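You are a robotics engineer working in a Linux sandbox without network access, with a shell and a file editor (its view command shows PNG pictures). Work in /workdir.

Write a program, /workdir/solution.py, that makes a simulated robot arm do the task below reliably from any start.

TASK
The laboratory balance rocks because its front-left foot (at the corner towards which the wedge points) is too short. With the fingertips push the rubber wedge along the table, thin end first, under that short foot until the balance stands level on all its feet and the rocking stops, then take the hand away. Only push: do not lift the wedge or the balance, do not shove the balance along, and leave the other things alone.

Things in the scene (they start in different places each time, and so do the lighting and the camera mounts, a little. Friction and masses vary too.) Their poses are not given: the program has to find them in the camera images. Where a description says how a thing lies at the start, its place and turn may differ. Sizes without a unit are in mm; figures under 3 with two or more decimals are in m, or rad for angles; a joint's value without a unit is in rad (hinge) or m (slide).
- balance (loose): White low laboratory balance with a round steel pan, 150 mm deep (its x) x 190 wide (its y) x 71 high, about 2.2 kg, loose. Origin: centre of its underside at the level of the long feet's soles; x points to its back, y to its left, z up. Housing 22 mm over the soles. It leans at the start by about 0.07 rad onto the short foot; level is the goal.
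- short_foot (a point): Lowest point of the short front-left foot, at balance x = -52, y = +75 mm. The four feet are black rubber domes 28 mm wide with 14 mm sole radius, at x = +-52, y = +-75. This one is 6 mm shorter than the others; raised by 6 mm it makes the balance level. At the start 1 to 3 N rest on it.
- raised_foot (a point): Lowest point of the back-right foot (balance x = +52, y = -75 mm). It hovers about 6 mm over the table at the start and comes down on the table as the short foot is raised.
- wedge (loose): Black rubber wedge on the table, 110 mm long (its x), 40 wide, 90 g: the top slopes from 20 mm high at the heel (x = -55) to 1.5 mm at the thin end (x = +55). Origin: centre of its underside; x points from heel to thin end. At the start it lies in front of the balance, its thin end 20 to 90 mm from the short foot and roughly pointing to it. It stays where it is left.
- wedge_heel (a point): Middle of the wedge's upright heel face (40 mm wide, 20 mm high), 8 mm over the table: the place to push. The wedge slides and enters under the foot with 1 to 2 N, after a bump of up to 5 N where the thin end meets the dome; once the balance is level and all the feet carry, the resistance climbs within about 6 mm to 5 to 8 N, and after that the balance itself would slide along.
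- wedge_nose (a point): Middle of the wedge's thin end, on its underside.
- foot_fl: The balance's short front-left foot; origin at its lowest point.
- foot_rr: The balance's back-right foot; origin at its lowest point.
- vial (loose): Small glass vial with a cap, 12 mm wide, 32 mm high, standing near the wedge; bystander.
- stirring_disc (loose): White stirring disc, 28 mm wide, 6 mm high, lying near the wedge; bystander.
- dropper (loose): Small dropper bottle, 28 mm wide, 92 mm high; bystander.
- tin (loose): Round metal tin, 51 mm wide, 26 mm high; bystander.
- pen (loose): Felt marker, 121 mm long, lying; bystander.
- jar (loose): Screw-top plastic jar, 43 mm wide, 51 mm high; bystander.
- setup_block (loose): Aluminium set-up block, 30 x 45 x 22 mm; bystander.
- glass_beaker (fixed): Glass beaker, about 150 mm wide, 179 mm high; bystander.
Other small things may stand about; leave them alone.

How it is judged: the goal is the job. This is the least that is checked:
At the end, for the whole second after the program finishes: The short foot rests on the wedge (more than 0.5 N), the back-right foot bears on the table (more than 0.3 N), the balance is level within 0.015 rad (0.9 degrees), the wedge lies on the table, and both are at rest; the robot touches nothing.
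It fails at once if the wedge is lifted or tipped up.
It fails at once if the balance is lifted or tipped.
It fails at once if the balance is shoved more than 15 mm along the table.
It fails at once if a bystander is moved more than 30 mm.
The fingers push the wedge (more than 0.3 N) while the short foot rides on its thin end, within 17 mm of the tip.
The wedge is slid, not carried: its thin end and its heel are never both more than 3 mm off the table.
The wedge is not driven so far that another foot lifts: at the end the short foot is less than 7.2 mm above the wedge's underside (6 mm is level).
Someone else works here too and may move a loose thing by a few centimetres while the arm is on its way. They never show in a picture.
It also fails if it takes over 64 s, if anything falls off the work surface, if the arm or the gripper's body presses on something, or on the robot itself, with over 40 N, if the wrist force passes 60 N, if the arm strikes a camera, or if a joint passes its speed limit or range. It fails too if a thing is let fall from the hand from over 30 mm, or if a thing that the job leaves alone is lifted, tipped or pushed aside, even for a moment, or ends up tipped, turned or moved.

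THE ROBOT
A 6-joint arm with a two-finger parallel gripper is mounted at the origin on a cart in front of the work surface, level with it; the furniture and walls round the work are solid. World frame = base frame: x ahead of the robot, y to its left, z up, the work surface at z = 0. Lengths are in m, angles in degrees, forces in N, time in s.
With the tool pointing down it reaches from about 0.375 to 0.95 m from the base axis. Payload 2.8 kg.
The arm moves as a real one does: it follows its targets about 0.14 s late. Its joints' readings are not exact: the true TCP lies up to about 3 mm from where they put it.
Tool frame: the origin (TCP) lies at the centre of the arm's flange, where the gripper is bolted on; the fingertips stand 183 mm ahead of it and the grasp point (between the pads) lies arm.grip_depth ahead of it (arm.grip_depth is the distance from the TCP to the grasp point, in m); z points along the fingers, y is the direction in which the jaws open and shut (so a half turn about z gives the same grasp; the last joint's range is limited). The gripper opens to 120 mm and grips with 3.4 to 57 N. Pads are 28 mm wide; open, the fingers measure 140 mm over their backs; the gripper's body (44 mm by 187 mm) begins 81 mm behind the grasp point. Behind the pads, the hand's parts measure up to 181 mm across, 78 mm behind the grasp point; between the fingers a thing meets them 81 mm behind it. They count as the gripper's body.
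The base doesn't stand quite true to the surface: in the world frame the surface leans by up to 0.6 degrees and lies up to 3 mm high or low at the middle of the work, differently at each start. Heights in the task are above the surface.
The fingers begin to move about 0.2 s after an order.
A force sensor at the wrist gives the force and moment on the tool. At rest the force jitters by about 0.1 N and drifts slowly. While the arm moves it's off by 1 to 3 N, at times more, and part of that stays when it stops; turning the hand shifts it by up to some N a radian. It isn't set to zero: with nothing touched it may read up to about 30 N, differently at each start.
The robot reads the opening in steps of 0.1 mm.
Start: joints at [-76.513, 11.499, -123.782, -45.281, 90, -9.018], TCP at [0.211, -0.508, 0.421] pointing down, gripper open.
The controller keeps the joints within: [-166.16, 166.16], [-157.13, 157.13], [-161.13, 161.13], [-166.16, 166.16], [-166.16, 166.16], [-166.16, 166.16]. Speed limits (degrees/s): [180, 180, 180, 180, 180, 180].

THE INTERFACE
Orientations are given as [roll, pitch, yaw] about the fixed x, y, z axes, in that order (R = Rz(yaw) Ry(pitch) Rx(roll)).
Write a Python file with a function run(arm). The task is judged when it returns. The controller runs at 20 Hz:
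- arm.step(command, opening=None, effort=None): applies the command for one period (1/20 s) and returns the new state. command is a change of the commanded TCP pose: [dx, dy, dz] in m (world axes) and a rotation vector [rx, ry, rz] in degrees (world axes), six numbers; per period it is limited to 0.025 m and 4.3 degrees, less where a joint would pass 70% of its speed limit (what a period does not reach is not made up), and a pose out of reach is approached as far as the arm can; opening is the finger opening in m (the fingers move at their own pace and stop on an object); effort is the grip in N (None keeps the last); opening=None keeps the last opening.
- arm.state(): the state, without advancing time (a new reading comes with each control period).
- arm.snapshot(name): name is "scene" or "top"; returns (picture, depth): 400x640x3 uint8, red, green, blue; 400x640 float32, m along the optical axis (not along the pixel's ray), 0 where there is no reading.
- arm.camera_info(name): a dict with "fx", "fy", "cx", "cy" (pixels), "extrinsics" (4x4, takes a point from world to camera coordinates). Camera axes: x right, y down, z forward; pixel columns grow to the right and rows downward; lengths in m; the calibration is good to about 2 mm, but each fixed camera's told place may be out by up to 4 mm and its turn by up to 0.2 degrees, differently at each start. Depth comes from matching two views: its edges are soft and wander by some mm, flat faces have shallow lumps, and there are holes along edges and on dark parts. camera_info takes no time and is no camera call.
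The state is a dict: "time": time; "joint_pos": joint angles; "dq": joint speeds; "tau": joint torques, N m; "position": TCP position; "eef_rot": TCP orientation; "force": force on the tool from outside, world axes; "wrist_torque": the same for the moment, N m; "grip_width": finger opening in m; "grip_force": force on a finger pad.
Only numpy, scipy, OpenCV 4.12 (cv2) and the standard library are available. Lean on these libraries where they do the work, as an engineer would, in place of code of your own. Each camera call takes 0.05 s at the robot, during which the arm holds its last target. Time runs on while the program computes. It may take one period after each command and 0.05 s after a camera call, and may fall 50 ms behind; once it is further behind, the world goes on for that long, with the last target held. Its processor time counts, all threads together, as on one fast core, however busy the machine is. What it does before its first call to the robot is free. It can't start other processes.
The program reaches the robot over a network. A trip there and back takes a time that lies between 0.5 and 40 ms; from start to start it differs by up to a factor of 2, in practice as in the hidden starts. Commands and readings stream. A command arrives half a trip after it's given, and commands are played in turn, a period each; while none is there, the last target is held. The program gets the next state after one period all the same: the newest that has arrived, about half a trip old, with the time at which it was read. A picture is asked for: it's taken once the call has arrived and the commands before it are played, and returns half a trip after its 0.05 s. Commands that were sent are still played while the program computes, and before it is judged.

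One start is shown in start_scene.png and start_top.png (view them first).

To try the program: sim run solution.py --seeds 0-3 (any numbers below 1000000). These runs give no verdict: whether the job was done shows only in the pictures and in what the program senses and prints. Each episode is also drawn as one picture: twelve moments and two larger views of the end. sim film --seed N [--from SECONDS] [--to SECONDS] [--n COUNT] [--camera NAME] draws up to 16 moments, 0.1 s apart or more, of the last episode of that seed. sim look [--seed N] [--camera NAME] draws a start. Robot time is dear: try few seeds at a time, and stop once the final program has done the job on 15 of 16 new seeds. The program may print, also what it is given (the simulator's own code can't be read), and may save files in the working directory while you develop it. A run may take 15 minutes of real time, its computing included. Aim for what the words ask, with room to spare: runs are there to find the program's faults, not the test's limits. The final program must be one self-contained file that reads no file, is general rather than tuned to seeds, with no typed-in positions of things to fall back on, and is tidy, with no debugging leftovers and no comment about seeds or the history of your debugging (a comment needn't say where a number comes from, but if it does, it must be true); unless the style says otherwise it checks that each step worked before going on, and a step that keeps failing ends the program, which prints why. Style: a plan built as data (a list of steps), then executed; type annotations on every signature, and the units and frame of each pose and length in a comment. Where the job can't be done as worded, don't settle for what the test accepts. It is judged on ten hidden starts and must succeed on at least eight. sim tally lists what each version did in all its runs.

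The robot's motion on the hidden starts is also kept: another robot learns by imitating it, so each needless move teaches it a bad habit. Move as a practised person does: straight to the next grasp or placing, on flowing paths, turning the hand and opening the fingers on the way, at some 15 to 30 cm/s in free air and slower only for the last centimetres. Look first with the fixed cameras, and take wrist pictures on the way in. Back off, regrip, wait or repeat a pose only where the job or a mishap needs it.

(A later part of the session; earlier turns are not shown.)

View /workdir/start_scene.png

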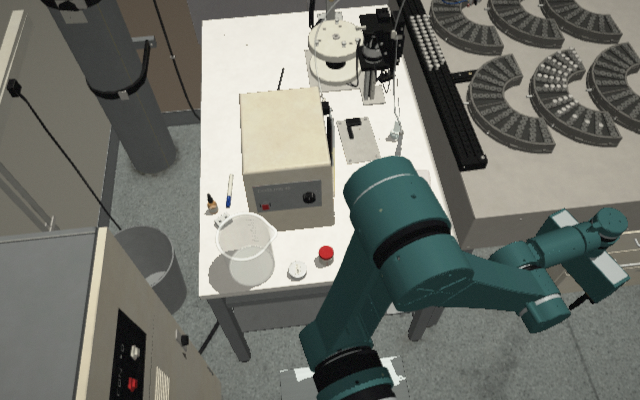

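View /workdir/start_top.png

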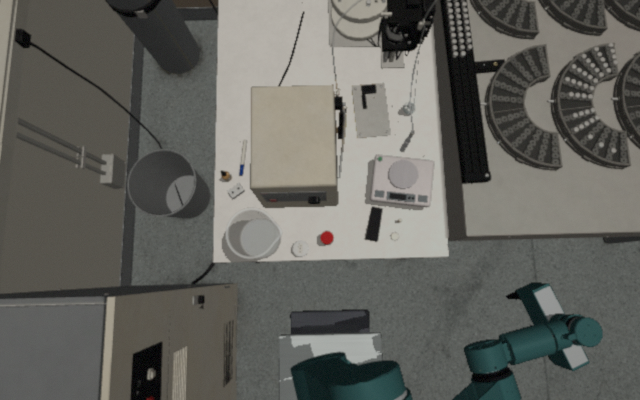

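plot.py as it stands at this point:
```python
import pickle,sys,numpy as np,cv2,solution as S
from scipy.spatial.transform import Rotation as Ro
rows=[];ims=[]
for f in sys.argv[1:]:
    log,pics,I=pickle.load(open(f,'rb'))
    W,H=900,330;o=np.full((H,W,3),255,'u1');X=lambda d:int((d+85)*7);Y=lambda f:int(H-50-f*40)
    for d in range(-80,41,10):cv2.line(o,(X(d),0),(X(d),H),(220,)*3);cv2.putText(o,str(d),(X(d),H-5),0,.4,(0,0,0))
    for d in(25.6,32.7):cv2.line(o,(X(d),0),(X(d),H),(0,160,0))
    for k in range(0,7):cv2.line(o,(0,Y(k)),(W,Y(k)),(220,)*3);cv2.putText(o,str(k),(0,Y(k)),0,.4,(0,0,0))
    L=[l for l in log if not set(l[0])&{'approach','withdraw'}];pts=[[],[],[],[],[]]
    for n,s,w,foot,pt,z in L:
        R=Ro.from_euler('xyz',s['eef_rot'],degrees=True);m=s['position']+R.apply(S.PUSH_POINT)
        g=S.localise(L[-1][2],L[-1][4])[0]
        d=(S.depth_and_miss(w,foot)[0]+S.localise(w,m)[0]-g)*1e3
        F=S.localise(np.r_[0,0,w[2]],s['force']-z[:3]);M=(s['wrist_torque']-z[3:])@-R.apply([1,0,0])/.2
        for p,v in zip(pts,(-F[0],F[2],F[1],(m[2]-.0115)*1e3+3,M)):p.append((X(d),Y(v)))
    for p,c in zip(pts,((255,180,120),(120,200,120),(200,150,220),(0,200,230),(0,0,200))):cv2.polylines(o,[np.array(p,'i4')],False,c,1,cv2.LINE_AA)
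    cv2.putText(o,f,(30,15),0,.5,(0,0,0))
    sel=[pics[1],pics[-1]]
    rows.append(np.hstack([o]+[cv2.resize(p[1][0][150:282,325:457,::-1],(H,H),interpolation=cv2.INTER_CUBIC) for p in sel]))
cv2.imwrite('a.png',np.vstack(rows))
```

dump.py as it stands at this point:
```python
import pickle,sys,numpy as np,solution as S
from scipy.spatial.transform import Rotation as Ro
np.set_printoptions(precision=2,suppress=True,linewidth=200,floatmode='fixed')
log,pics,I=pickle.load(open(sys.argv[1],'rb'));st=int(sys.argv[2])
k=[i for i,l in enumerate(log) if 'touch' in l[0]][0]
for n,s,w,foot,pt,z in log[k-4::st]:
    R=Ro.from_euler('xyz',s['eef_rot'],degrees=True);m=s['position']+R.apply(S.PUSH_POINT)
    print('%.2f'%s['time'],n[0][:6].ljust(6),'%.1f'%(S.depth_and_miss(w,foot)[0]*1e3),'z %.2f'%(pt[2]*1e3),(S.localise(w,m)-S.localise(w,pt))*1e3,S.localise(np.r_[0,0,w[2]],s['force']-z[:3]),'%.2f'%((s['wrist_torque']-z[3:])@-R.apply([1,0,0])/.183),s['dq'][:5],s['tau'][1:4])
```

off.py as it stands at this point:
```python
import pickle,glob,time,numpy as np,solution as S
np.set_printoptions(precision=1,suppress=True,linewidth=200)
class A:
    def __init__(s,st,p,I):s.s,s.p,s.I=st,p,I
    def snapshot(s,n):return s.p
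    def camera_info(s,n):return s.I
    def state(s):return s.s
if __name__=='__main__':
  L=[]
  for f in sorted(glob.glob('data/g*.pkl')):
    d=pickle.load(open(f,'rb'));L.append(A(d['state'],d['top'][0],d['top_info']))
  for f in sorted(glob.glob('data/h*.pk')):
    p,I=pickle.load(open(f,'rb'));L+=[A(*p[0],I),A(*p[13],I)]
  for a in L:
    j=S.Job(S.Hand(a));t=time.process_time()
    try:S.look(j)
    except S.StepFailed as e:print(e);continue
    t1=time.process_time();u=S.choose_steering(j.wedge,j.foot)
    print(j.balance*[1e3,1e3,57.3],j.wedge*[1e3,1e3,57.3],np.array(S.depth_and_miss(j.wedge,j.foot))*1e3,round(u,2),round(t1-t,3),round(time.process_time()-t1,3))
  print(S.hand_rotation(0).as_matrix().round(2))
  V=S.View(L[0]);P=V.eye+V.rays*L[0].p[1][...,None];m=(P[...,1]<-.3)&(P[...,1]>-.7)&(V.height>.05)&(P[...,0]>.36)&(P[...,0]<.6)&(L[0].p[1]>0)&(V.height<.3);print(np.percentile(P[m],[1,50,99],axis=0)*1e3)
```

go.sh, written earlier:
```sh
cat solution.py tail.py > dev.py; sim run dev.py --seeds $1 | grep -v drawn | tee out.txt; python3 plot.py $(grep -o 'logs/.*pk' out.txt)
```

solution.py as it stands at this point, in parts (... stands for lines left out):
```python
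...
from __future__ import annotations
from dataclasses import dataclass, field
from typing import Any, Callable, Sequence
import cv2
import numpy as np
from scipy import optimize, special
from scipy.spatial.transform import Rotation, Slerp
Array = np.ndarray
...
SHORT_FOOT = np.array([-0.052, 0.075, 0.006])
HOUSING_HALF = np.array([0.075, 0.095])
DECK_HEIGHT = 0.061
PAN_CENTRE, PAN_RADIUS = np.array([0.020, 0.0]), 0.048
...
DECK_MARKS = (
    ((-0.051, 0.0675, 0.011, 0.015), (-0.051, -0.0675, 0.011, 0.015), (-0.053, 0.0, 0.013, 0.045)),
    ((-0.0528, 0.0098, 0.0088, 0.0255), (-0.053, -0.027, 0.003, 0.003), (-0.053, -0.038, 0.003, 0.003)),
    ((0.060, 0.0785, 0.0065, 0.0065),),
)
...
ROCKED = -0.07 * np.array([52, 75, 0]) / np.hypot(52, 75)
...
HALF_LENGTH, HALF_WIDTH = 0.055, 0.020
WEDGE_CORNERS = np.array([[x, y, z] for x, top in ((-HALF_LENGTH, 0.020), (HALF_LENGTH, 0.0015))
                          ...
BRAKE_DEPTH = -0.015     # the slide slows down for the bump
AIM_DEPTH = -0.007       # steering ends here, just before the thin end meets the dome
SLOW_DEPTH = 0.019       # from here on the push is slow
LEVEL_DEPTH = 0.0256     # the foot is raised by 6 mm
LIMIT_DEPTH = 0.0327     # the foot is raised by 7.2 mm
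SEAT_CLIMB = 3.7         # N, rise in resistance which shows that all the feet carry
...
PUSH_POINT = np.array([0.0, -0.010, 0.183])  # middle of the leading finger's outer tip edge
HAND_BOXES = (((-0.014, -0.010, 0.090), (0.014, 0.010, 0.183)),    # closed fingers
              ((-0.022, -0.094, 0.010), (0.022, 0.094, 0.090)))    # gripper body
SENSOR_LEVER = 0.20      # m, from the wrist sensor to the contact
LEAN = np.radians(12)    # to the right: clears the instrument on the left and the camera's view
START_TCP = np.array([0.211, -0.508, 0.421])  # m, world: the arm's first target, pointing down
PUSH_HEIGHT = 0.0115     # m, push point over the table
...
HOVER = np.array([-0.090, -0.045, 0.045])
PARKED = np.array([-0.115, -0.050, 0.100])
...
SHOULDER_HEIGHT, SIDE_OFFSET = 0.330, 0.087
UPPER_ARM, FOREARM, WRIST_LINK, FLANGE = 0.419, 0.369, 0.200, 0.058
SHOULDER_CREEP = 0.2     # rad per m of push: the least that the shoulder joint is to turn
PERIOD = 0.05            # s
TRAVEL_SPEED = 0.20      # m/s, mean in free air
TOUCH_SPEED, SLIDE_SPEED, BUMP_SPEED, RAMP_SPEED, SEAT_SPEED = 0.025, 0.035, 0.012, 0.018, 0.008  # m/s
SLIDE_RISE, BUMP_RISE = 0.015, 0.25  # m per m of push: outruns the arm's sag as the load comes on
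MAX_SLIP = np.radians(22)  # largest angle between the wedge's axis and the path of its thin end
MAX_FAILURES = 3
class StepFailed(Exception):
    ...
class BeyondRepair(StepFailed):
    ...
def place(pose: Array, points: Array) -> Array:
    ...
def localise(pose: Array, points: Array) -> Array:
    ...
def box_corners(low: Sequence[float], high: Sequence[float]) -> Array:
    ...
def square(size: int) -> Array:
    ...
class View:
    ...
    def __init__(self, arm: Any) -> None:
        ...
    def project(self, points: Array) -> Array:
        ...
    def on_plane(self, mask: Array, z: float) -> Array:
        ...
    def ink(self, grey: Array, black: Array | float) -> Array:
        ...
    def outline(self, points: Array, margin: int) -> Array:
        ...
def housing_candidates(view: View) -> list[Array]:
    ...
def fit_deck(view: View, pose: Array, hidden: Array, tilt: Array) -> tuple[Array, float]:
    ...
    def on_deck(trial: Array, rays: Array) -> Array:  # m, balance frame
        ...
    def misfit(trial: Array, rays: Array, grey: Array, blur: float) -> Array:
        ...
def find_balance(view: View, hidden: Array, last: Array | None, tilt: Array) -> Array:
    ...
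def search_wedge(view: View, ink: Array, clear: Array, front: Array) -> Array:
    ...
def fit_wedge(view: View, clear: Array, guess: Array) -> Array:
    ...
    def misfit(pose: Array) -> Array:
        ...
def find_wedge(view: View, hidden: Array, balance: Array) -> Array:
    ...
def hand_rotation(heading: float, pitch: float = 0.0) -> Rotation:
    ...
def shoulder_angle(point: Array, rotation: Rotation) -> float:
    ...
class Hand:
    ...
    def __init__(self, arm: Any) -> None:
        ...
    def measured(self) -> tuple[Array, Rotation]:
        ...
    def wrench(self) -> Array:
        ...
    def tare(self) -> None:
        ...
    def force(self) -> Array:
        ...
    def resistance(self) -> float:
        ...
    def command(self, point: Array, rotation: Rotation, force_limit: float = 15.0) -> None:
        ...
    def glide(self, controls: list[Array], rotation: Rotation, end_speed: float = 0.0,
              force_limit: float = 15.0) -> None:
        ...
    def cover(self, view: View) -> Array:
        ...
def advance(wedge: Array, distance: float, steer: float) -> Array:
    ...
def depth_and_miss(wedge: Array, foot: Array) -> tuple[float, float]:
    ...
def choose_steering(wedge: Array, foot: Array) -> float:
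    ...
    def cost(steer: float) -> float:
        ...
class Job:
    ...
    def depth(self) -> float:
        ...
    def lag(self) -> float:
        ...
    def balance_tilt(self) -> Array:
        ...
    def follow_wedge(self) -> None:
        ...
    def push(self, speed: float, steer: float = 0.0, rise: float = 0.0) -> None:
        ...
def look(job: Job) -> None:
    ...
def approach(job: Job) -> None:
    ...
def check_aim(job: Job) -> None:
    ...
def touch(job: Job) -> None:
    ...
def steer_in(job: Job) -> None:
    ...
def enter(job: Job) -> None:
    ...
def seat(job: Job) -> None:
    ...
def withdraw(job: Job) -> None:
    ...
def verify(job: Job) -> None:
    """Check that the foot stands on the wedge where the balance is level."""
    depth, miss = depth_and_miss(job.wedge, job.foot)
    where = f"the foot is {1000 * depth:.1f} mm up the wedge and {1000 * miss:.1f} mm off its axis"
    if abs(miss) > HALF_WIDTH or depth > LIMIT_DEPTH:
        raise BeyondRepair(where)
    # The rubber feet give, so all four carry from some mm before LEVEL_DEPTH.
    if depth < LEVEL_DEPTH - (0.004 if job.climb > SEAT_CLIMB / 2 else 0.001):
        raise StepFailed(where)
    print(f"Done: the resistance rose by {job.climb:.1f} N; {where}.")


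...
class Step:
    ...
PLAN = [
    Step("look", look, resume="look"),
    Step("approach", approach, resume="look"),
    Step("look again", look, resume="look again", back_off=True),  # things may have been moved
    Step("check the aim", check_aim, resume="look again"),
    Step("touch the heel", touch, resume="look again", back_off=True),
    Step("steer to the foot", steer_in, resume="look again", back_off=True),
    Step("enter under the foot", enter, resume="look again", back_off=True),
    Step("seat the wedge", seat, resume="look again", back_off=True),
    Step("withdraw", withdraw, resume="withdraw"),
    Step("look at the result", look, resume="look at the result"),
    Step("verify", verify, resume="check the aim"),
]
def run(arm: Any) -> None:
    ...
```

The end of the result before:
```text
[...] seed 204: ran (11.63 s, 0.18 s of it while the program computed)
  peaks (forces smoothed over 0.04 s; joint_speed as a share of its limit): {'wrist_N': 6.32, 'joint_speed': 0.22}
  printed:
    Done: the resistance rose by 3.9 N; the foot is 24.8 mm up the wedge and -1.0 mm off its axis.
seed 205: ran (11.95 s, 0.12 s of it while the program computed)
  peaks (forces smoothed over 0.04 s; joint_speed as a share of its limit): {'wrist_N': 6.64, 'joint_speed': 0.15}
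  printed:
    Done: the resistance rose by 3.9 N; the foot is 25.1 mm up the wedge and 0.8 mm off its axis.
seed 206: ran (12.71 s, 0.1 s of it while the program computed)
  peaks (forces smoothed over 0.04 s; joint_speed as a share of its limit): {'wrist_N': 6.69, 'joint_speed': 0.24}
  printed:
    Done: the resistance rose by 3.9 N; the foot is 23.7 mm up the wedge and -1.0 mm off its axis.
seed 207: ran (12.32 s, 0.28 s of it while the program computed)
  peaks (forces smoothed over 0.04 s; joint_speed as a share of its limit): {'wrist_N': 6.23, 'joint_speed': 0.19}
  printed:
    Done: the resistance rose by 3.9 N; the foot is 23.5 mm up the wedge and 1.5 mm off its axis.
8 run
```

```bash
cd /workdir; sim run solution.py --seeds 208-215 | tee out.txt | grep -v drawn; sim tally | tail -8; cp $(ls pics/film_*_209.png) f.png; python3 - <<'E'
import cv2,glob,numpy as np
T=[]
for n in range(200,216):
    im=cv2.imread(glob.glob(f'pics/film_*_{n}.png')[0]);c=cv2.resize(im[675+140:675+320,270:450],None,fx=2.4,fy=2.4,interpolation=cv2.INTER_CUBIC);cv2.putText(c,str(n),(5,20),0,.7,(0,0,255),2);T.append(c)
cv2.imwrite('a.png',np.vstack([np.hstack(T[i:i+4]) for i in range(0,16,4)]))
E
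sim film --seed 209 --camera top --n 12
```

View /workdir/a.png

```text
seed 208: ran (11.76 s, 0.06 s of it while the program computed)
  peaks (forces smoothed over 0.04 s; joint_speed as a share of its limit): {'wrist_N': 6.8, 'joint_speed': 0.19}
  printed:
    Done: the resistance rose by 3.7 N; the foot is 24.3 mm up the wedge and 0.1 mm off its axis.
seed 209: ran (11.21 s, 0.06 s of it while the program computed)
  peaks (forces smoothed over 0.04 s; joint_speed as a share of its limit): {'wrist_N': 6.68, 'joint_speed': 0.24}
  printed:
    Done: the resistance rose by 3.8 N; the foot is 22.1 mm up the wedge and -0.0 mm off its axis.
seed 210: ran (11.07 s, 0.07 s of it while the program computed)
  peaks (forces smoothed over 0.04 s; joint_speed as a share of its limit): {'wrist_N': 6.02, 'joint_speed': 0.18}
  printed:
    Done: the resistance rose by 4.0 N; the foot is 26.0 mm up the wedge and 0.0 mm off its axis.
seed 211: ran (12.15 s, 0.1 s of it while the program computed)
  peaks (forces smoothed over 0.04 s; joint_speed as a share of its limit): {'wrist_N': 6.22, 'joint_speed': 0.24}
  printed:
    Done: the resistance rose by 3.7 N; the foot is 24.1 mm up the wedge and 2.0 mm off its axis.
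seed 212: ran (12.19 s, 0.06 s of it while the program computed)
  peaks (forces smoothed over 0.04 s; joint_speed as a share of its limit): {'wrist_N': 10.26, 'joint_speed': 0.21}
  printed:
    Done: the resistance rose by 4.8 N; the foot is 22.2 mm up the wedge and -10.1 mm off its axis.
seed 213: ran (12.24 s)
  peaks (forces smoothed over 0.04 s; joint_speed as a share of its limit): {'wrist_N': 6.19, 'joint_speed': 0.24}
  printed:
    Done: the resistance rose by 3.9 N; the foot is 24.0 mm up the wedge and 0.6 mm off its axis.
seed 214: ran (12.58 s, 0.05 s of it while the program computed)
  peaks (forces smoothed over 0.04 s; joint_speed as a share of its limit): {'wrist_N': 6.45, 'joint_speed': 0.18}
  printed:
    Done: the resistance rose by 3.8 N; the foot is 24.8 mm up the wedge and 0.8 mm off its axis.
seed 215: ran (12.22 s, 0.06 s of it while the program computed)
  peaks (forces smoothed over 0.04 s; joint_speed as a share of its limit): {'wrist_N': 7.06, 'joint_speed': 0.15}
  printed:
    Done: the resistance rose by 4.4 N; the foot is 23.5 mm up the wedge and 0.5 mm off its axis.
8 run
version 7, dev.py: 4 runs, on seeds 11-14; peak wrist force 8 N, highest fall 0 mm, largest shift of a thing to be left alone 5 mm
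version 8, dev.py: 8 runs, on seeds 20-27; peak wrist force 8 N, highest fall 0 mm, largest shift of a thing to be left alone 5 mm
version 9, grab.py: 24 runs, on seeds 100-123; peak wrist force 1 N, highest fall 0 mm, largest shift of a thing to be left alone 0 mm
version 10, dev.py: 2 runs, on seeds 107-108; peak wrist force 6 N, highest fall 0 mm, largest shift of a thing to be left alone 5 mm
version 11, dev.py: 1 runs, on seeds 111; peak wrist force 8 N, highest fall 0 mm, largest shift of a thing to be left alone 0 mm
version 12, dev.py: 2 runs, on seeds 111-112; peak wrist force 32 N, highest fall 0 mm, largest shift of a thing to be left alone 4 mm
version 13, dev.py: 2 runs, on seeds 111-112; peak wrist force 20 N, highest fall 0 mm, largest shift of a thing to be left alone 5 mm
version 14, solution.py as it stands: 16 runs, on seeds 200-215; peak wrist force 10 N, highest fall 0 mm, largest shift of a thing to be left alone 5 mm
picture: /workdir/pics/part_1_209.png
```

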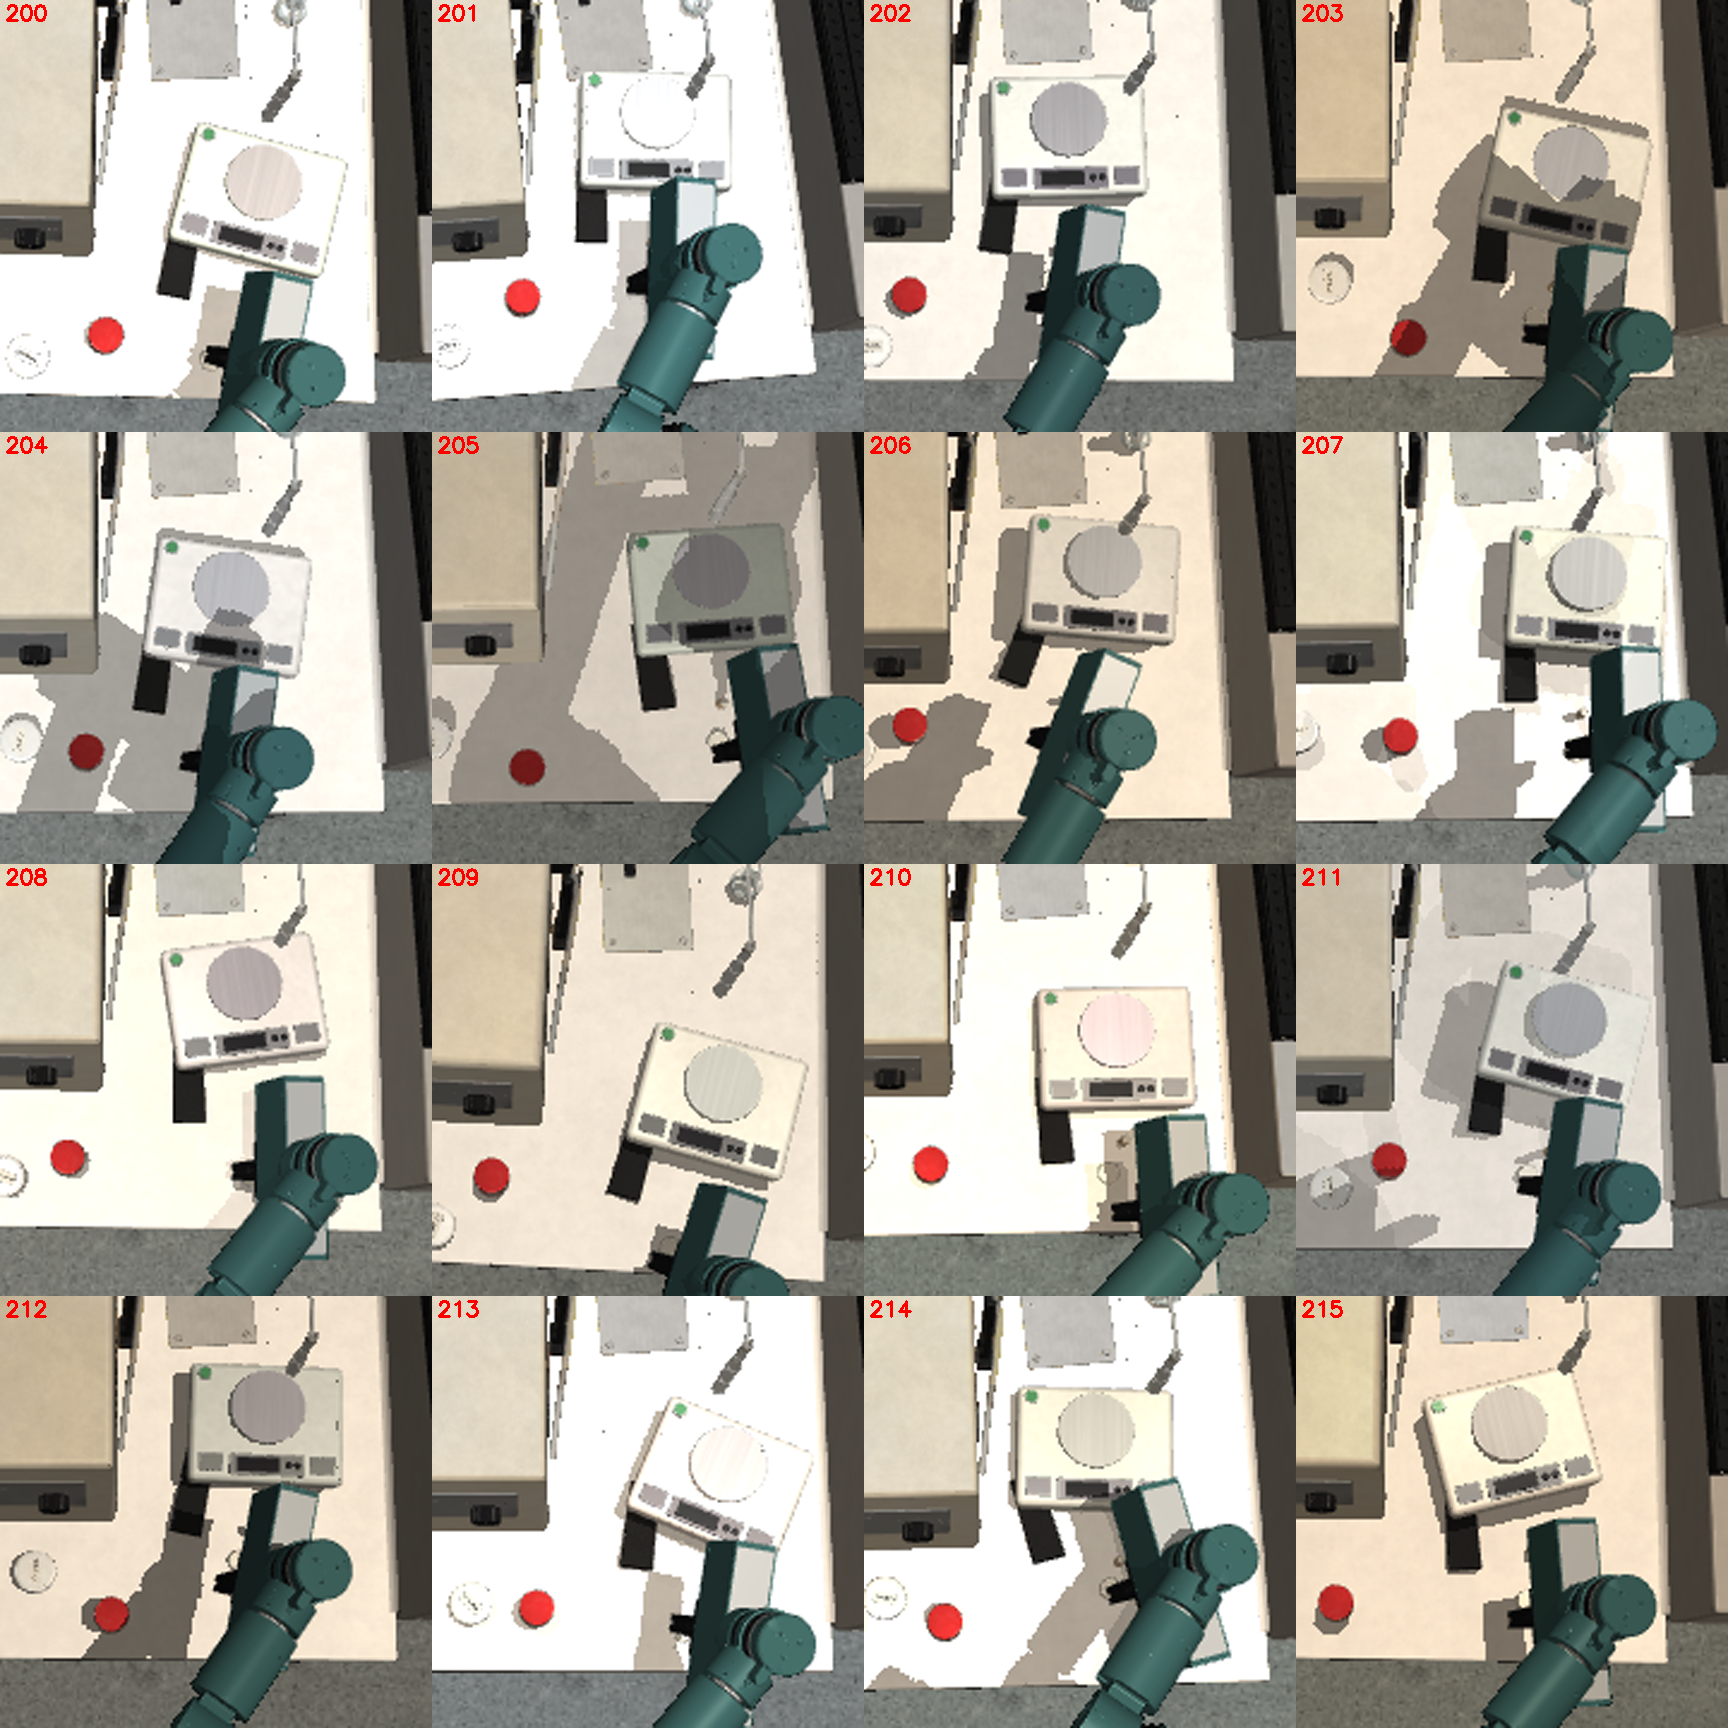

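```bash
cd /workdir; sim tally | head -7; sh go.sh 209; cp out.txt o1.txt; sh go.sh 212; python3 plot.py $(cat o1.txt out.txt | grep -o 'logs/.*pk'); for f in $(cat o1.txt out.txt | grep -o 'logs/.*pk'); do python3 dump.py $f 1 | cut -c1-125 | tail -44 | head -26; done
```

View /workdir/a.png

```text
versions 1-2: 9 runs
version 3, e2.py: 8 runs, on seeds 8-15; peak wrist force 2 N, highest fall 0 mm, largest shift of a thing to be left alone 0 mm
version 4, dev.py: 3 runs, on seeds 11-13; peak wrist force 16 N, highest fall 0 mm, largest shift of a thing to be left alone 5 mm
version 5, dev.py: 4 runs, on seeds 11-14; peak wrist force 17 N, highest fall 0 mm, largest shift of a thing to be left alone 4 mm
version 6, dev.py: 4 runs, on seeds 11-14; peak wrist force 36 N, highest fall 0 mm, largest shift of a thing to be left alone 5 mm
version 7, dev.py: 4 runs, on seeds 11-14; peak wrist force 8 N, highest fall 0 mm, largest shift of a thing to be left alone 5 mm
version 8, dev.py: 8 runs, on seeds 20-27; peak wrist force 8 N, highest fall 0 mm, largest shift of a thing to be left alone 5 mm
seed 209: ran (11.1 s)
  peaks (forces smoothed over 0.04 s; joint_speed as a share of its limit): {'wrist_N': 6.59, 'joint_speed': 0.24}
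  printed:
      look 0.06 [ 583.2 -249.6  -13.4] [ 466.7 -143.5  -16.9] [-30.6   4. ]
      look 2.77 [ 583.2 -249.6  -13.4] [ 466.8 -143.5  -16.8] [-30.6   4. ]
      seated [28.2  0.5] 3.8 4.8 [-53.7  -2.   13.9]
      look 9.79 [ 583.1 -249.5  -13.5] [ 518.3 -156.3  -14.2] [22.2 -0.1]
    Done: the resistance rose by 3.8 N; the foot is 22.2 mm up the wedge and -0.1 mm off its axis.
    logs/11488.pk
1 run
seed 212: ran (12.21 s, 0.07 s of it while the program computed)
  peaks (forces smoothed over 0.04 s; joint_speed as a share of its limit): {'wrist_N': 10.28, 'joint_speed': 0.21}
  printed:
      look 0.07 [ 668.9 -223.2   -2.6] [ 533.  -124.3   -5.1] [-33.8 -13.6]
      look 2.97 [ 668.9 -223.2   -2.6] [ 531.3 -125.    -3.2] [-34.9 -15.8]
      seated [28.4 -3.5] 5.4 0.7 [-55.7   5.6  13.5]
      look 10.90 [ 669.  -223.3   -2.4] [ 588.8 -132.6   -6.3] [ 22.3 -10.1]
    Done: the resistance rose by 5.4 N; the foot is 22.3 mm up the wedge and -10.1 mm off its axis.
    logs/53180.pk
1 run
7.58 follow 22.9 z 13.87 [-1.25 -0.20  0.20] [-2.23 -0.01 -0.76] 3.14 [0.31 0.19 1.13 0.72 0.11] [-14.96  10.57  -1.50]
7.62 follow 23.3 z 13.87 [-1.25 -0.21  0.19] [-2.34 -0.09 -0.91] 3.27 [ 0.34  0.15  1.14  0.75 -0.07] [-14.97  10.62  -1.51]
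7.67 follow 23.7 z 13.87 [-1.35 -0.21  0.13] [-2.54 -0.11 -0.64] 3.53 [ 0.32  0.02  1.01  0.67 -0.03] [-15.05  10.81  -1.56]
7.72 follow 24.1 z 13.87 [-1.45 -0.20  0.07] [-2.95  0.22 -1.01] 3.79 [ 0.30  0.10  0.93  0.75 -0.02] [-15.19  10.98  -1.65]
7.78 follow 24.5 z 13.87 [-1.53 -0.19  0.02] [-3.14 -0.05 -0.87] 4.04 [0.21 0.14 0.98 0.68 0.06] [-15.25  11.12  -1.66]
7.83 follow 24.9 z 13.87 [-1.62 -0.19 -0.03] [-3.32 -0.17 -0.96] 4.35 [0.24 0.23 0.99 0.66 0.00] [-15.37  11.28  -1.73]
7.88 follow 25.3 z 13.87 [-1.70 -0.18 -0.08] [-3.74 -0.22 -0.66] 4.68 [0.36 0.12 1.00 0.74 0.01] [-15.44  11.48  -1.78]
7.92 follow 25.7 z 13.87 [-1.78 -0.18 -0.13] [-4.20 -0.06 -0.71] 5.09 [ 0.28  0.11  0.88  0.68 -0.07] [-15.58  11.67  -1.88]
7.97 follow 26.1 z 13.87 [-1.86 -0.18 -0.17] [-4.47 -0.00 -1.11] 5.44 [0.26 0.06 1.08 0.83 0.01] [-15.68  11.89  -1.94]
8.03 follow 26.5 z 13.87 [-1.92 -0.18 -0.22] [-4.70 -0.10 -0.84] 5.84 [ 0.29  0.12  1.07  0.77 -0.02] [-15.81  12.09  -1.98]
8.07 follow 26.9 z 13.87 [-1.99 -0.17 -0.26] [-5.15 -0.29 -0.92] 6.31 [ 0.29  0.09  1.00  0.64 -0.02] [-15.95  12.32  -2.10]
8.12 follow 27.3 z 13.87 [-2.06 -0.17 -0.30] [-5.70 -0.21 -0.66] 6.75 [0.33 0.05 1.00 0.73 0.01] [-16.03  12.52  -2.17]
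8.18 follow 27.7 z 13.87 [-2.15 -0.18 -0.35] [-5.81 -0.05 -0.62] 7.07 [ 0.31  0.07  1.03  0.91 -0.12] [-16.14  12.70  -2.26]
8.22 follow 28.1 z 13.87 [-2.29 -0.17 -0.44] [-5.85 -0.18 -0.69] 7.34 [0.27 0.12 0.96 0.84 0.01] [-16.26  12.89  -2.30]
8.28 follow 28.2 z 13.87 [-2.45 -0.17 -0.53] [-6.20 -0.23 -0.92] 7.69 [ 0.27  0.13  0.84  0.91 -0.02] [-16.33  13.01  -2.38]
8.32 follow 28.2 z 13.87 [-2.29 -0.16 -0.60] [-6.45  0.25 -1.16] 7.99 [ 0.16  0.12  0.81  0.67 -0.36] [-16.51  12.98  -2.42]
8.38 glide  28.2 z 13.87 [-2.16 -0.15 -0.66] [-6.71 -0.09 -1.16] 8.19 [ 0.17  0.05  0.36  0.45 -0.21] [-16.67  13.07  -2.45]
8.43 glide  28.2 z 14.04 [-1.66 -0.14 -0.84] [-6.45 -0.15 -1.05] 7.99 [-0.05 -0.07 -0.02 -0.16  0.05] [-17.91  12.30  -2.55]
8.47 glide  28.2 z 14.56 [-0.44 -0.15 -1.34] [-6.41 -0.33 -1.07] 7.99 [-0.05  0.08  0.03  0.10 -0.06] [-22.05   8.32  -3.04]
8.53 glide  28.2 z 15.46 [ 1.48 -0.13 -2.25] [-6.47 -0.10 -1.01] 7.89 [-0.03  0.00  0.07  0.04 -0.07] [-30.02   0.85  -4.09]
8.57 glide  28.2 z 16.80 [ 3.98 -0.08 -3.55] [-5.23 -0.43 -1.45] 6.64 [-0.10 -0.11 -0.85 -1.30  1.06] [-42.83  -5.57  -5.55]
8.62 glide  28.2 z 18.64 [ 6.63  0.83 -4.94] [ 0.63 -0.84 -0.51] 0.05 [-0.04 -1.40 -4.24 -1.84  7.29] [-56.79  -9.15  -7.57]
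8.68 glide  28.2 z 21.03 [ 7.52  2.26 -6.47] [1.02 0.60 0.06] 0.04 [ -0.48  -5.44 -11.80  -3.98   1.83] [-57.60  -9.81  -7.08
8.72 glide  28.2 z 24.01 [ 7.39  3.18 -7.51] [-0.09  0.65 -0.48] 0.23 [ -3.27  -8.99 -13.40  -3.74   0.52] [-56.76  -7.28  -7
8.78 glide  28.2 z 27.54 [ 7.40  3.40 -8.13] [ 0.83  0.45 -0.49] 0.26 [ -4.41 -11.94 -14.46  -2.21   0.32] [-55.98  -7.03  -6
8.82 glide  28.2 z 31.58 [ 7.34  3.66 -8.66] [0.83 0.33 0.25] 0.29 [ -5.41 -14.48 -14.81  -0.01  -0.00] [-55.60  -6.78  -6.80
8.67 follow 23.5 z 13.50 [-1.67 -0.15 -0.03] [-2.92  0.45 -0.47] 3.53 [ 0.23  0.20  1.25  1.10 -0.07] [-17.87  14.94  -1.59]
8.72 follow 23.9 z 13.50 [-1.75 -0.14 -0.08] [-3.12  0.54 -0.50] 3.78 [ 0.24  0.19  1.25  1.28 -0.04] [-17.99  15.13  -1.63]
8.77 follow 24.3 z 13.50 [-1.83 -0.14 -0.13] [-3.31  0.36 -0.50] 4.13 [ 0.21  0.11  1.18  1.18 -0.10] [-18.09  15.28  -1.70]
8.82 follow 24.7 z 13.50 [-1.90 -0.14 -0.18] [-3.85  0.28 -0.56] 4.46 [ 0.30  0.22  1.26  1.22 -0.06] [-18.22  15.50  -1.77]
8.87 follow 25.1 z 13.50 [-1.97 -0.14 -0.23] [-4.40  0.27 -0.64] 4.81 [ 0.20  0.14  1.24  1.20 -0.10] [-18.31  15.70  -1.83]
8.92 follow 25.5 z 13.50 [-2.03 -0.14 -0.27] [-4.80  0.30 -0.76] 5.20 [ 0.27  0.19  1.15  1.19 -0.09] [-18.45  15.94  -1.94]
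8.97 follow 25.9 z 13.50 [-2.10 -0.15 -0.32] [-4.95  0.10 -0.54] 5.59 [ 0.21  0.17  1.28  1.09 -0.19] [-18.57  16.19  -2.01]
9.02 follow 26.3 z 13.50 [-2.16 -0.16 -0.35] [-4.96  0.24 -0.69] 6.01 [ 0.17  0.19  1.18  1.27 -0.02] [-18.71  16.42  -2.07]
9.07 follow 26.7 z 13.50 [-2.22 -0.16 -0.40] [-5.56  0.26 -0.45] 6.41 [ 0.21  0.27  1.21  1.28 -0.10] [-18.82  16.59  -2.15]
9.12 follow 27.1 z 13.50 [-2.32 -0.16 -0.45] [-5.62  0.14 -0.63] 6.78 [0.19 0.24 1.12 1.17 0.08] [-18.87  16.82  -2.25]
9.17 follow 27.5 z 13.50 [-2.43 -0.15 -0.53] [-5.95  0.43 -0.40] 7.09 [ 0.23  0.17  1.07  1.21 -0.19] [-19.02  16.98  -2.27]
9.22 follow 27.9 z 13.50 [-2.61 -0.12 -0.64] [-6.20  0.62 -1.04] 7.26 [0.22 0.32 1.19 1.08 0.10] [-19.13  17.25  -2.32]
9.27 follow 28.3 z 13.50 [-2.75 -0.11 -0.72] [-7.26  0.52  0.05] 8.46 [ 0.18  0.06  0.83  1.17 -0.08] [-19.14  17.37  -2.36]
9.32 follow 28.4 z 13.50 [-2.87 -0.08 -0.73] [-8.01  0.14  0.91] 8.98 [ 0.27  0.13  1.12  0.88 -0.05] [-18.79  17.78  -2.38]
9.37 follow 28.4 z 13.50 [-2.75 -0.08 -0.74] [-9.31  0.19  2.51] 10.47 [ 0.16 -0.09  0.52  0.96 -0.06] [-18.62  17.86  -2.41]
9.42 glide  28.4 z 13.50 [-2.64 -0.07 -0.76] [-9.96  0.15  3.15] 11.20 [0.12 0.05 0.49 0.39 0.00] [-18.32  18.21  -2.41]
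9.47 glide  28.4 z 13.66 [-2.17 -0.06 -0.92] [-9.97  0.09  3.22] 11.30 [ 0.02 -0.01  0.06  0.06 -0.07] [-19.81  17.89  -2.43]
9.52 glide  28.4 z 14.16 [-0.99 -0.07 -1.42] [-9.94  0.26  3.22] 11.21 [-0.05 -0.06 -0.03  0.04  0.19] [-24.78  14.54  -2.70]
9.57 glide  28.4 z 15.02 [ 0.85 -0.06 -2.28] [-9.90  0.23  3.24] 11.18 [ 0.12  0.02 -0.09 -0.06 -0.02] [-34.31   7.86  -3.32]
9.62 glide  28.4 z 16.31 [ 3.29 -0.04 -3.56] [-9.24  0.09  3.12] 10.76 [-0.09  0.08 -0.22 -0.42  0.14] [-49.27  -0.17  -4.32]
9.67 glide  28.4 z 18.07 [ 6.05  0.28 -5.18] [-1.56 -0.20 -1.01] 1.54 [-0.30 -1.12 -2.31 -1.30  4.30] [-60.13  -3.18  -5.46]
9.72 glide  28.4 z 20.37 [ 8.08  1.37 -6.34] [ 0.56 -0.23  0.81] -0.16 [ 0.50 -6.71 -8.49 -0.65 -0.99] [-61.22  -6.60  -7.15]
9.77 glide  28.4 z 23.23 [ 8.26  2.78 -7.58] [ 0.60 -0.66  0.07] 0.05 [ -0.23  -8.98 -12.94  -2.10  -0.04] [-58.95  -4.78  -6
9.82 glide  28.4 z 26.64 [ 7.94  3.97 -8.52] [ 0.03  0.32 -0.28] 0.25 [ -2.44 -12.21 -14.22  -1.66  -0.21] [-58.79  -2.98  -6
9.87 glide  28.4 z 30.55 [ 7.90  4.37 -9.05] [ 0.03 -0.03  0.63] 0.17 [ -4.01 -14.29 -14.04  -0.41  -0.12] [-57.62  -2.76  -6
9.92 glide  28.4 z 34.87 [ 7.92  4.70 -9.38] [-0.29  0.93  0.38] 0.24 [ -4.68 -16.10 -14.20  -0.00   0.30] [-57.13  -2.65  -5
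```

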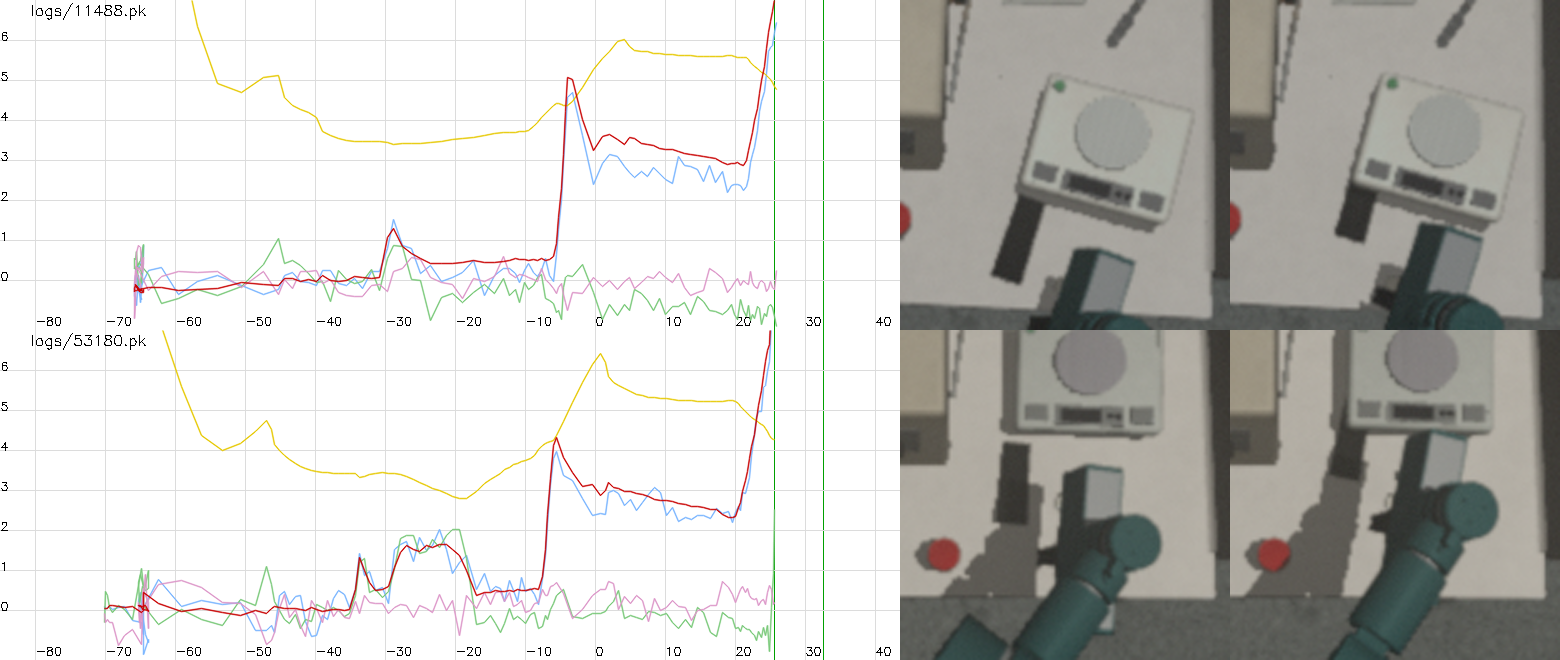

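```bash
cd /workdir; python3 - <<'E'
import pickle,glob,numpy as np,solution as S
from off import A
from scipy.spatial.transform import Rotation as Ro
np.set_printoptions(precision=1,suppress=True)
for f in sorted(glob.glob('logs/*.pk')):
    log,pics,I=pickle.load(open(f,'rb'))
    if len(pics)!=3: continue
    j=S.Job(S.Hand(A(*pics[0],I)));S.look(j);b0,w0=j.balance.copy(),j.wedge.copy()
    a=A(*pics[1],I);V=S.View(a);h=S.Hand(a).cover(V)|V.outline(S.place(w0,S.box_corners((.005,-.04,0),(.08,.04,0))),0)
    try: bias=S.localise(w0,np.r_[S.find_wedge(V,h,b0)[:2],0])[0]*1e3
    except S.StepFailed: bias=np.nan
    j.hand.arm=A(*pics[2],I);j.wedge=log[-1][2];S.look(j)
    d=S.localise(b0,np.r_[j.balance[:2],0])[:2]
    print(f,'heel-only bias %.1f'%bias,'end depth %.1f'%(j.depth()*1e3),'deck offset from level, mm',d*1e3,'-> tilt left %.4f rad'%(d@[-.822,.570]/.061))
E
cp pics/part_1_209.png f.png
```

View /workdir/f.png

```text
logs/11488.pk heel-only bias -2.2 end depth 22.2 deck offset from level, mm [-0.1  0.1] -> tilt left 0.0027 rad
logs/23646.pk heel-only bias nan end depth 25.4 deck offset from level, mm [-0.   0.4] -> tilt left 0.0041 rad
logs/34199.pk heel-only bias nan end depth 24.2 deck offset from level, mm [-0.1  0.1] -> tilt left 0.0024 rad
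logs/35372.pk heel-only bias nan end depth 23.9 deck offset from level, mm [-0.2  0.2] -> tilt left 0.0043 rad
logs/40676.pk heel-only bias nan end depth 24.9 deck offset from level, mm [0.  0.1] -> tilt left 0.0000 rad
logs/41277.pk heel-only bias nan end depth 23.7 deck offset from level, mm [0.3 0.1] -> tilt left -0.0027 rad
logs/49387.pk heel-only bias nan end depth 25.5 deck offset from level, mm [0.  0.1] -> tilt left 0.0001 rad
logs/49900.pk heel-only bias nan end depth 25.2 deck offset from level, mm [0.  0.4] -> tilt left 0.0033 rad
logs/53180.pk heel-only bias -5.4 end depth 22.3 deck offset from level, mm [ 0.1 -0.2] -> tilt left -0.0033 rad
logs/53619.pk heel-only bias -1.0 end depth 23.2 deck offset from level, mm [-0.4 -0.2] -> tilt left 0.0043 rad
logs/54302.pk heel-only bias nan end depth 24.6 deck offset from level, mm [-0.  0.] -> tilt left 0.0004 rad
logs/55258.pk heel-only bias nan end depth 24.9 deck offset from level, mm [-0.1  0.3] -> tilt left 0.0046 rad
logs/57731.pk heel-only bias nan end depth 23.9 deck offset from level, mm [0.3 0.6] -> tilt left 0.0011 rad
logs/62293.pk heel-only bias -1.2 end depth 24.5 deck offset from level, mm [-0.  -0.2] -> tilt left -0.0010 rad
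logs/7449.pk heel-only bias nan end depth 25.0 deck offset from level, mm [-0.1  0.2] -> tilt left 0.0033 rad
logs/9127.pk heel-only bias nan end depth 24.2 deck offset from level, mm [-0.1 -0. ] -> tilt left 0.0012 rad
```

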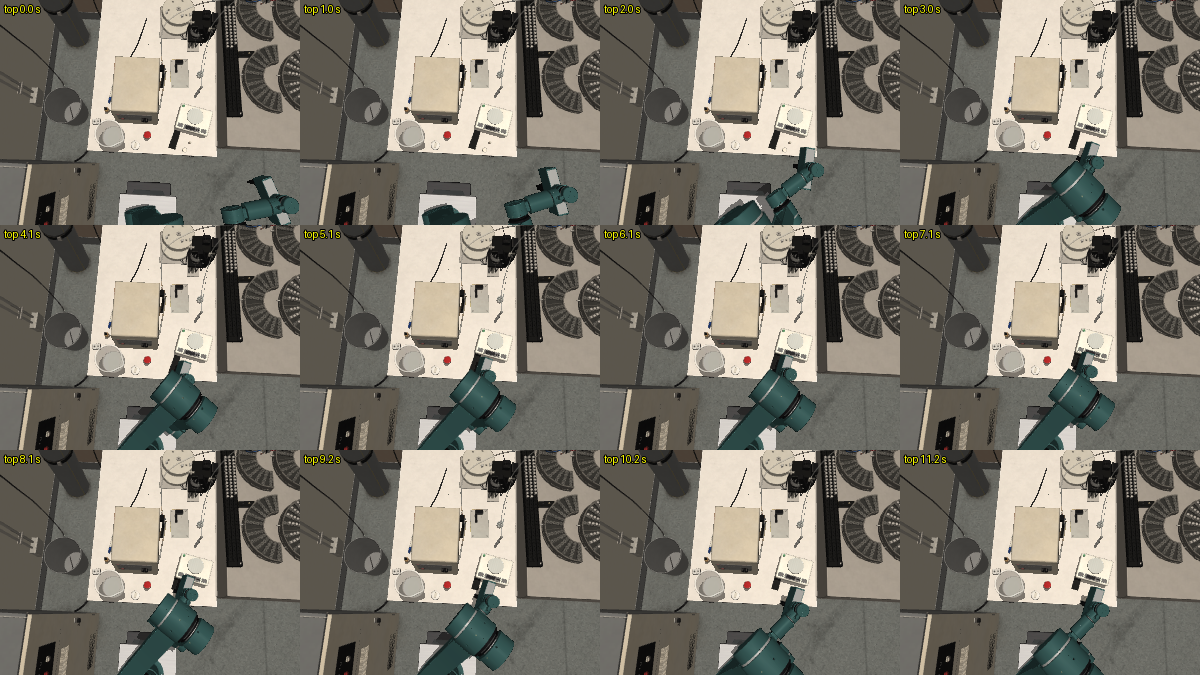

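```bash
cd /workdir; python3 - <<'E'
s=open('solution.py').read()
a='''    # The rubber feet give, so all four carry from some mm before LEVEL_DEPTH.
    if depth < LEVEL_DEPTH - (0.004 if'''
assert a in s
s=s.replace(a,'''    # Shadow behind the heel can make the depth read some mm short; a felt climb is surer evidence.
    if depth < LEVEL_DEPTH - (0.007 if''')
open('solution.py','w').write(s)
E
sim run solution.py --seeds 300-303 | grep -v drawn; sim tally | tail -1; rm -f dev.py e1.py e2.py base.py v*.py tail0.py; grep -n -i "seed\|debug" solution.py
```

```text
seed 300: ran (12.01 s, 0.06 s of it while the program computed)
  peaks (forces smoothed over 0.04 s; joint_speed as a share of its limit): {'wrist_N': 6.02, 'joint_speed': 0.22}
  printed:
    Done: the resistance rose by 3.9 N; the foot is 24.3 mm up the wedge and 1.0 mm off its axis.
seed 301: ran (12.64 s)
  peaks (forces smoothed over 0.04 s; joint_speed as a share of its limit): {'wrist_N': 6.22, 'joint_speed': 0.2}
  printed:
    Done: the resistance rose by 3.7 N; the foot is 22.5 mm up the wedge and -5.6 mm off its axis.
seed 302: ran (11.54 s, 0.05 s of it while the program computed)
  peaks (forces smoothed over 0.04 s; joint_speed as a share of its limit): {'wrist_N': 6.39, 'joint_speed': 0.17}
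  printed:
    Done: the resistance rose by 3.9 N; the foot is 25.8 mm up the wedge and -3.6 mm off its axis.
seed 303: ran (12.21 s)
  peaks (forces smoothed over 0.04 s; joint_speed as a share of its limit): {'wrist_N': 6.81, 'joint_speed': 0.21}
  printed:
    Done: the resistance rose by 4.6 N; the foot is 24.7 mm up the wedge and -0.5 mm off its axis.
4 run
version 16, solution.py as it stands: 4 runs, on seeds 300-303; peak wrist force 7 N, highest fall 0 mm, largest shift of a thing to be left alone 5 mm
```

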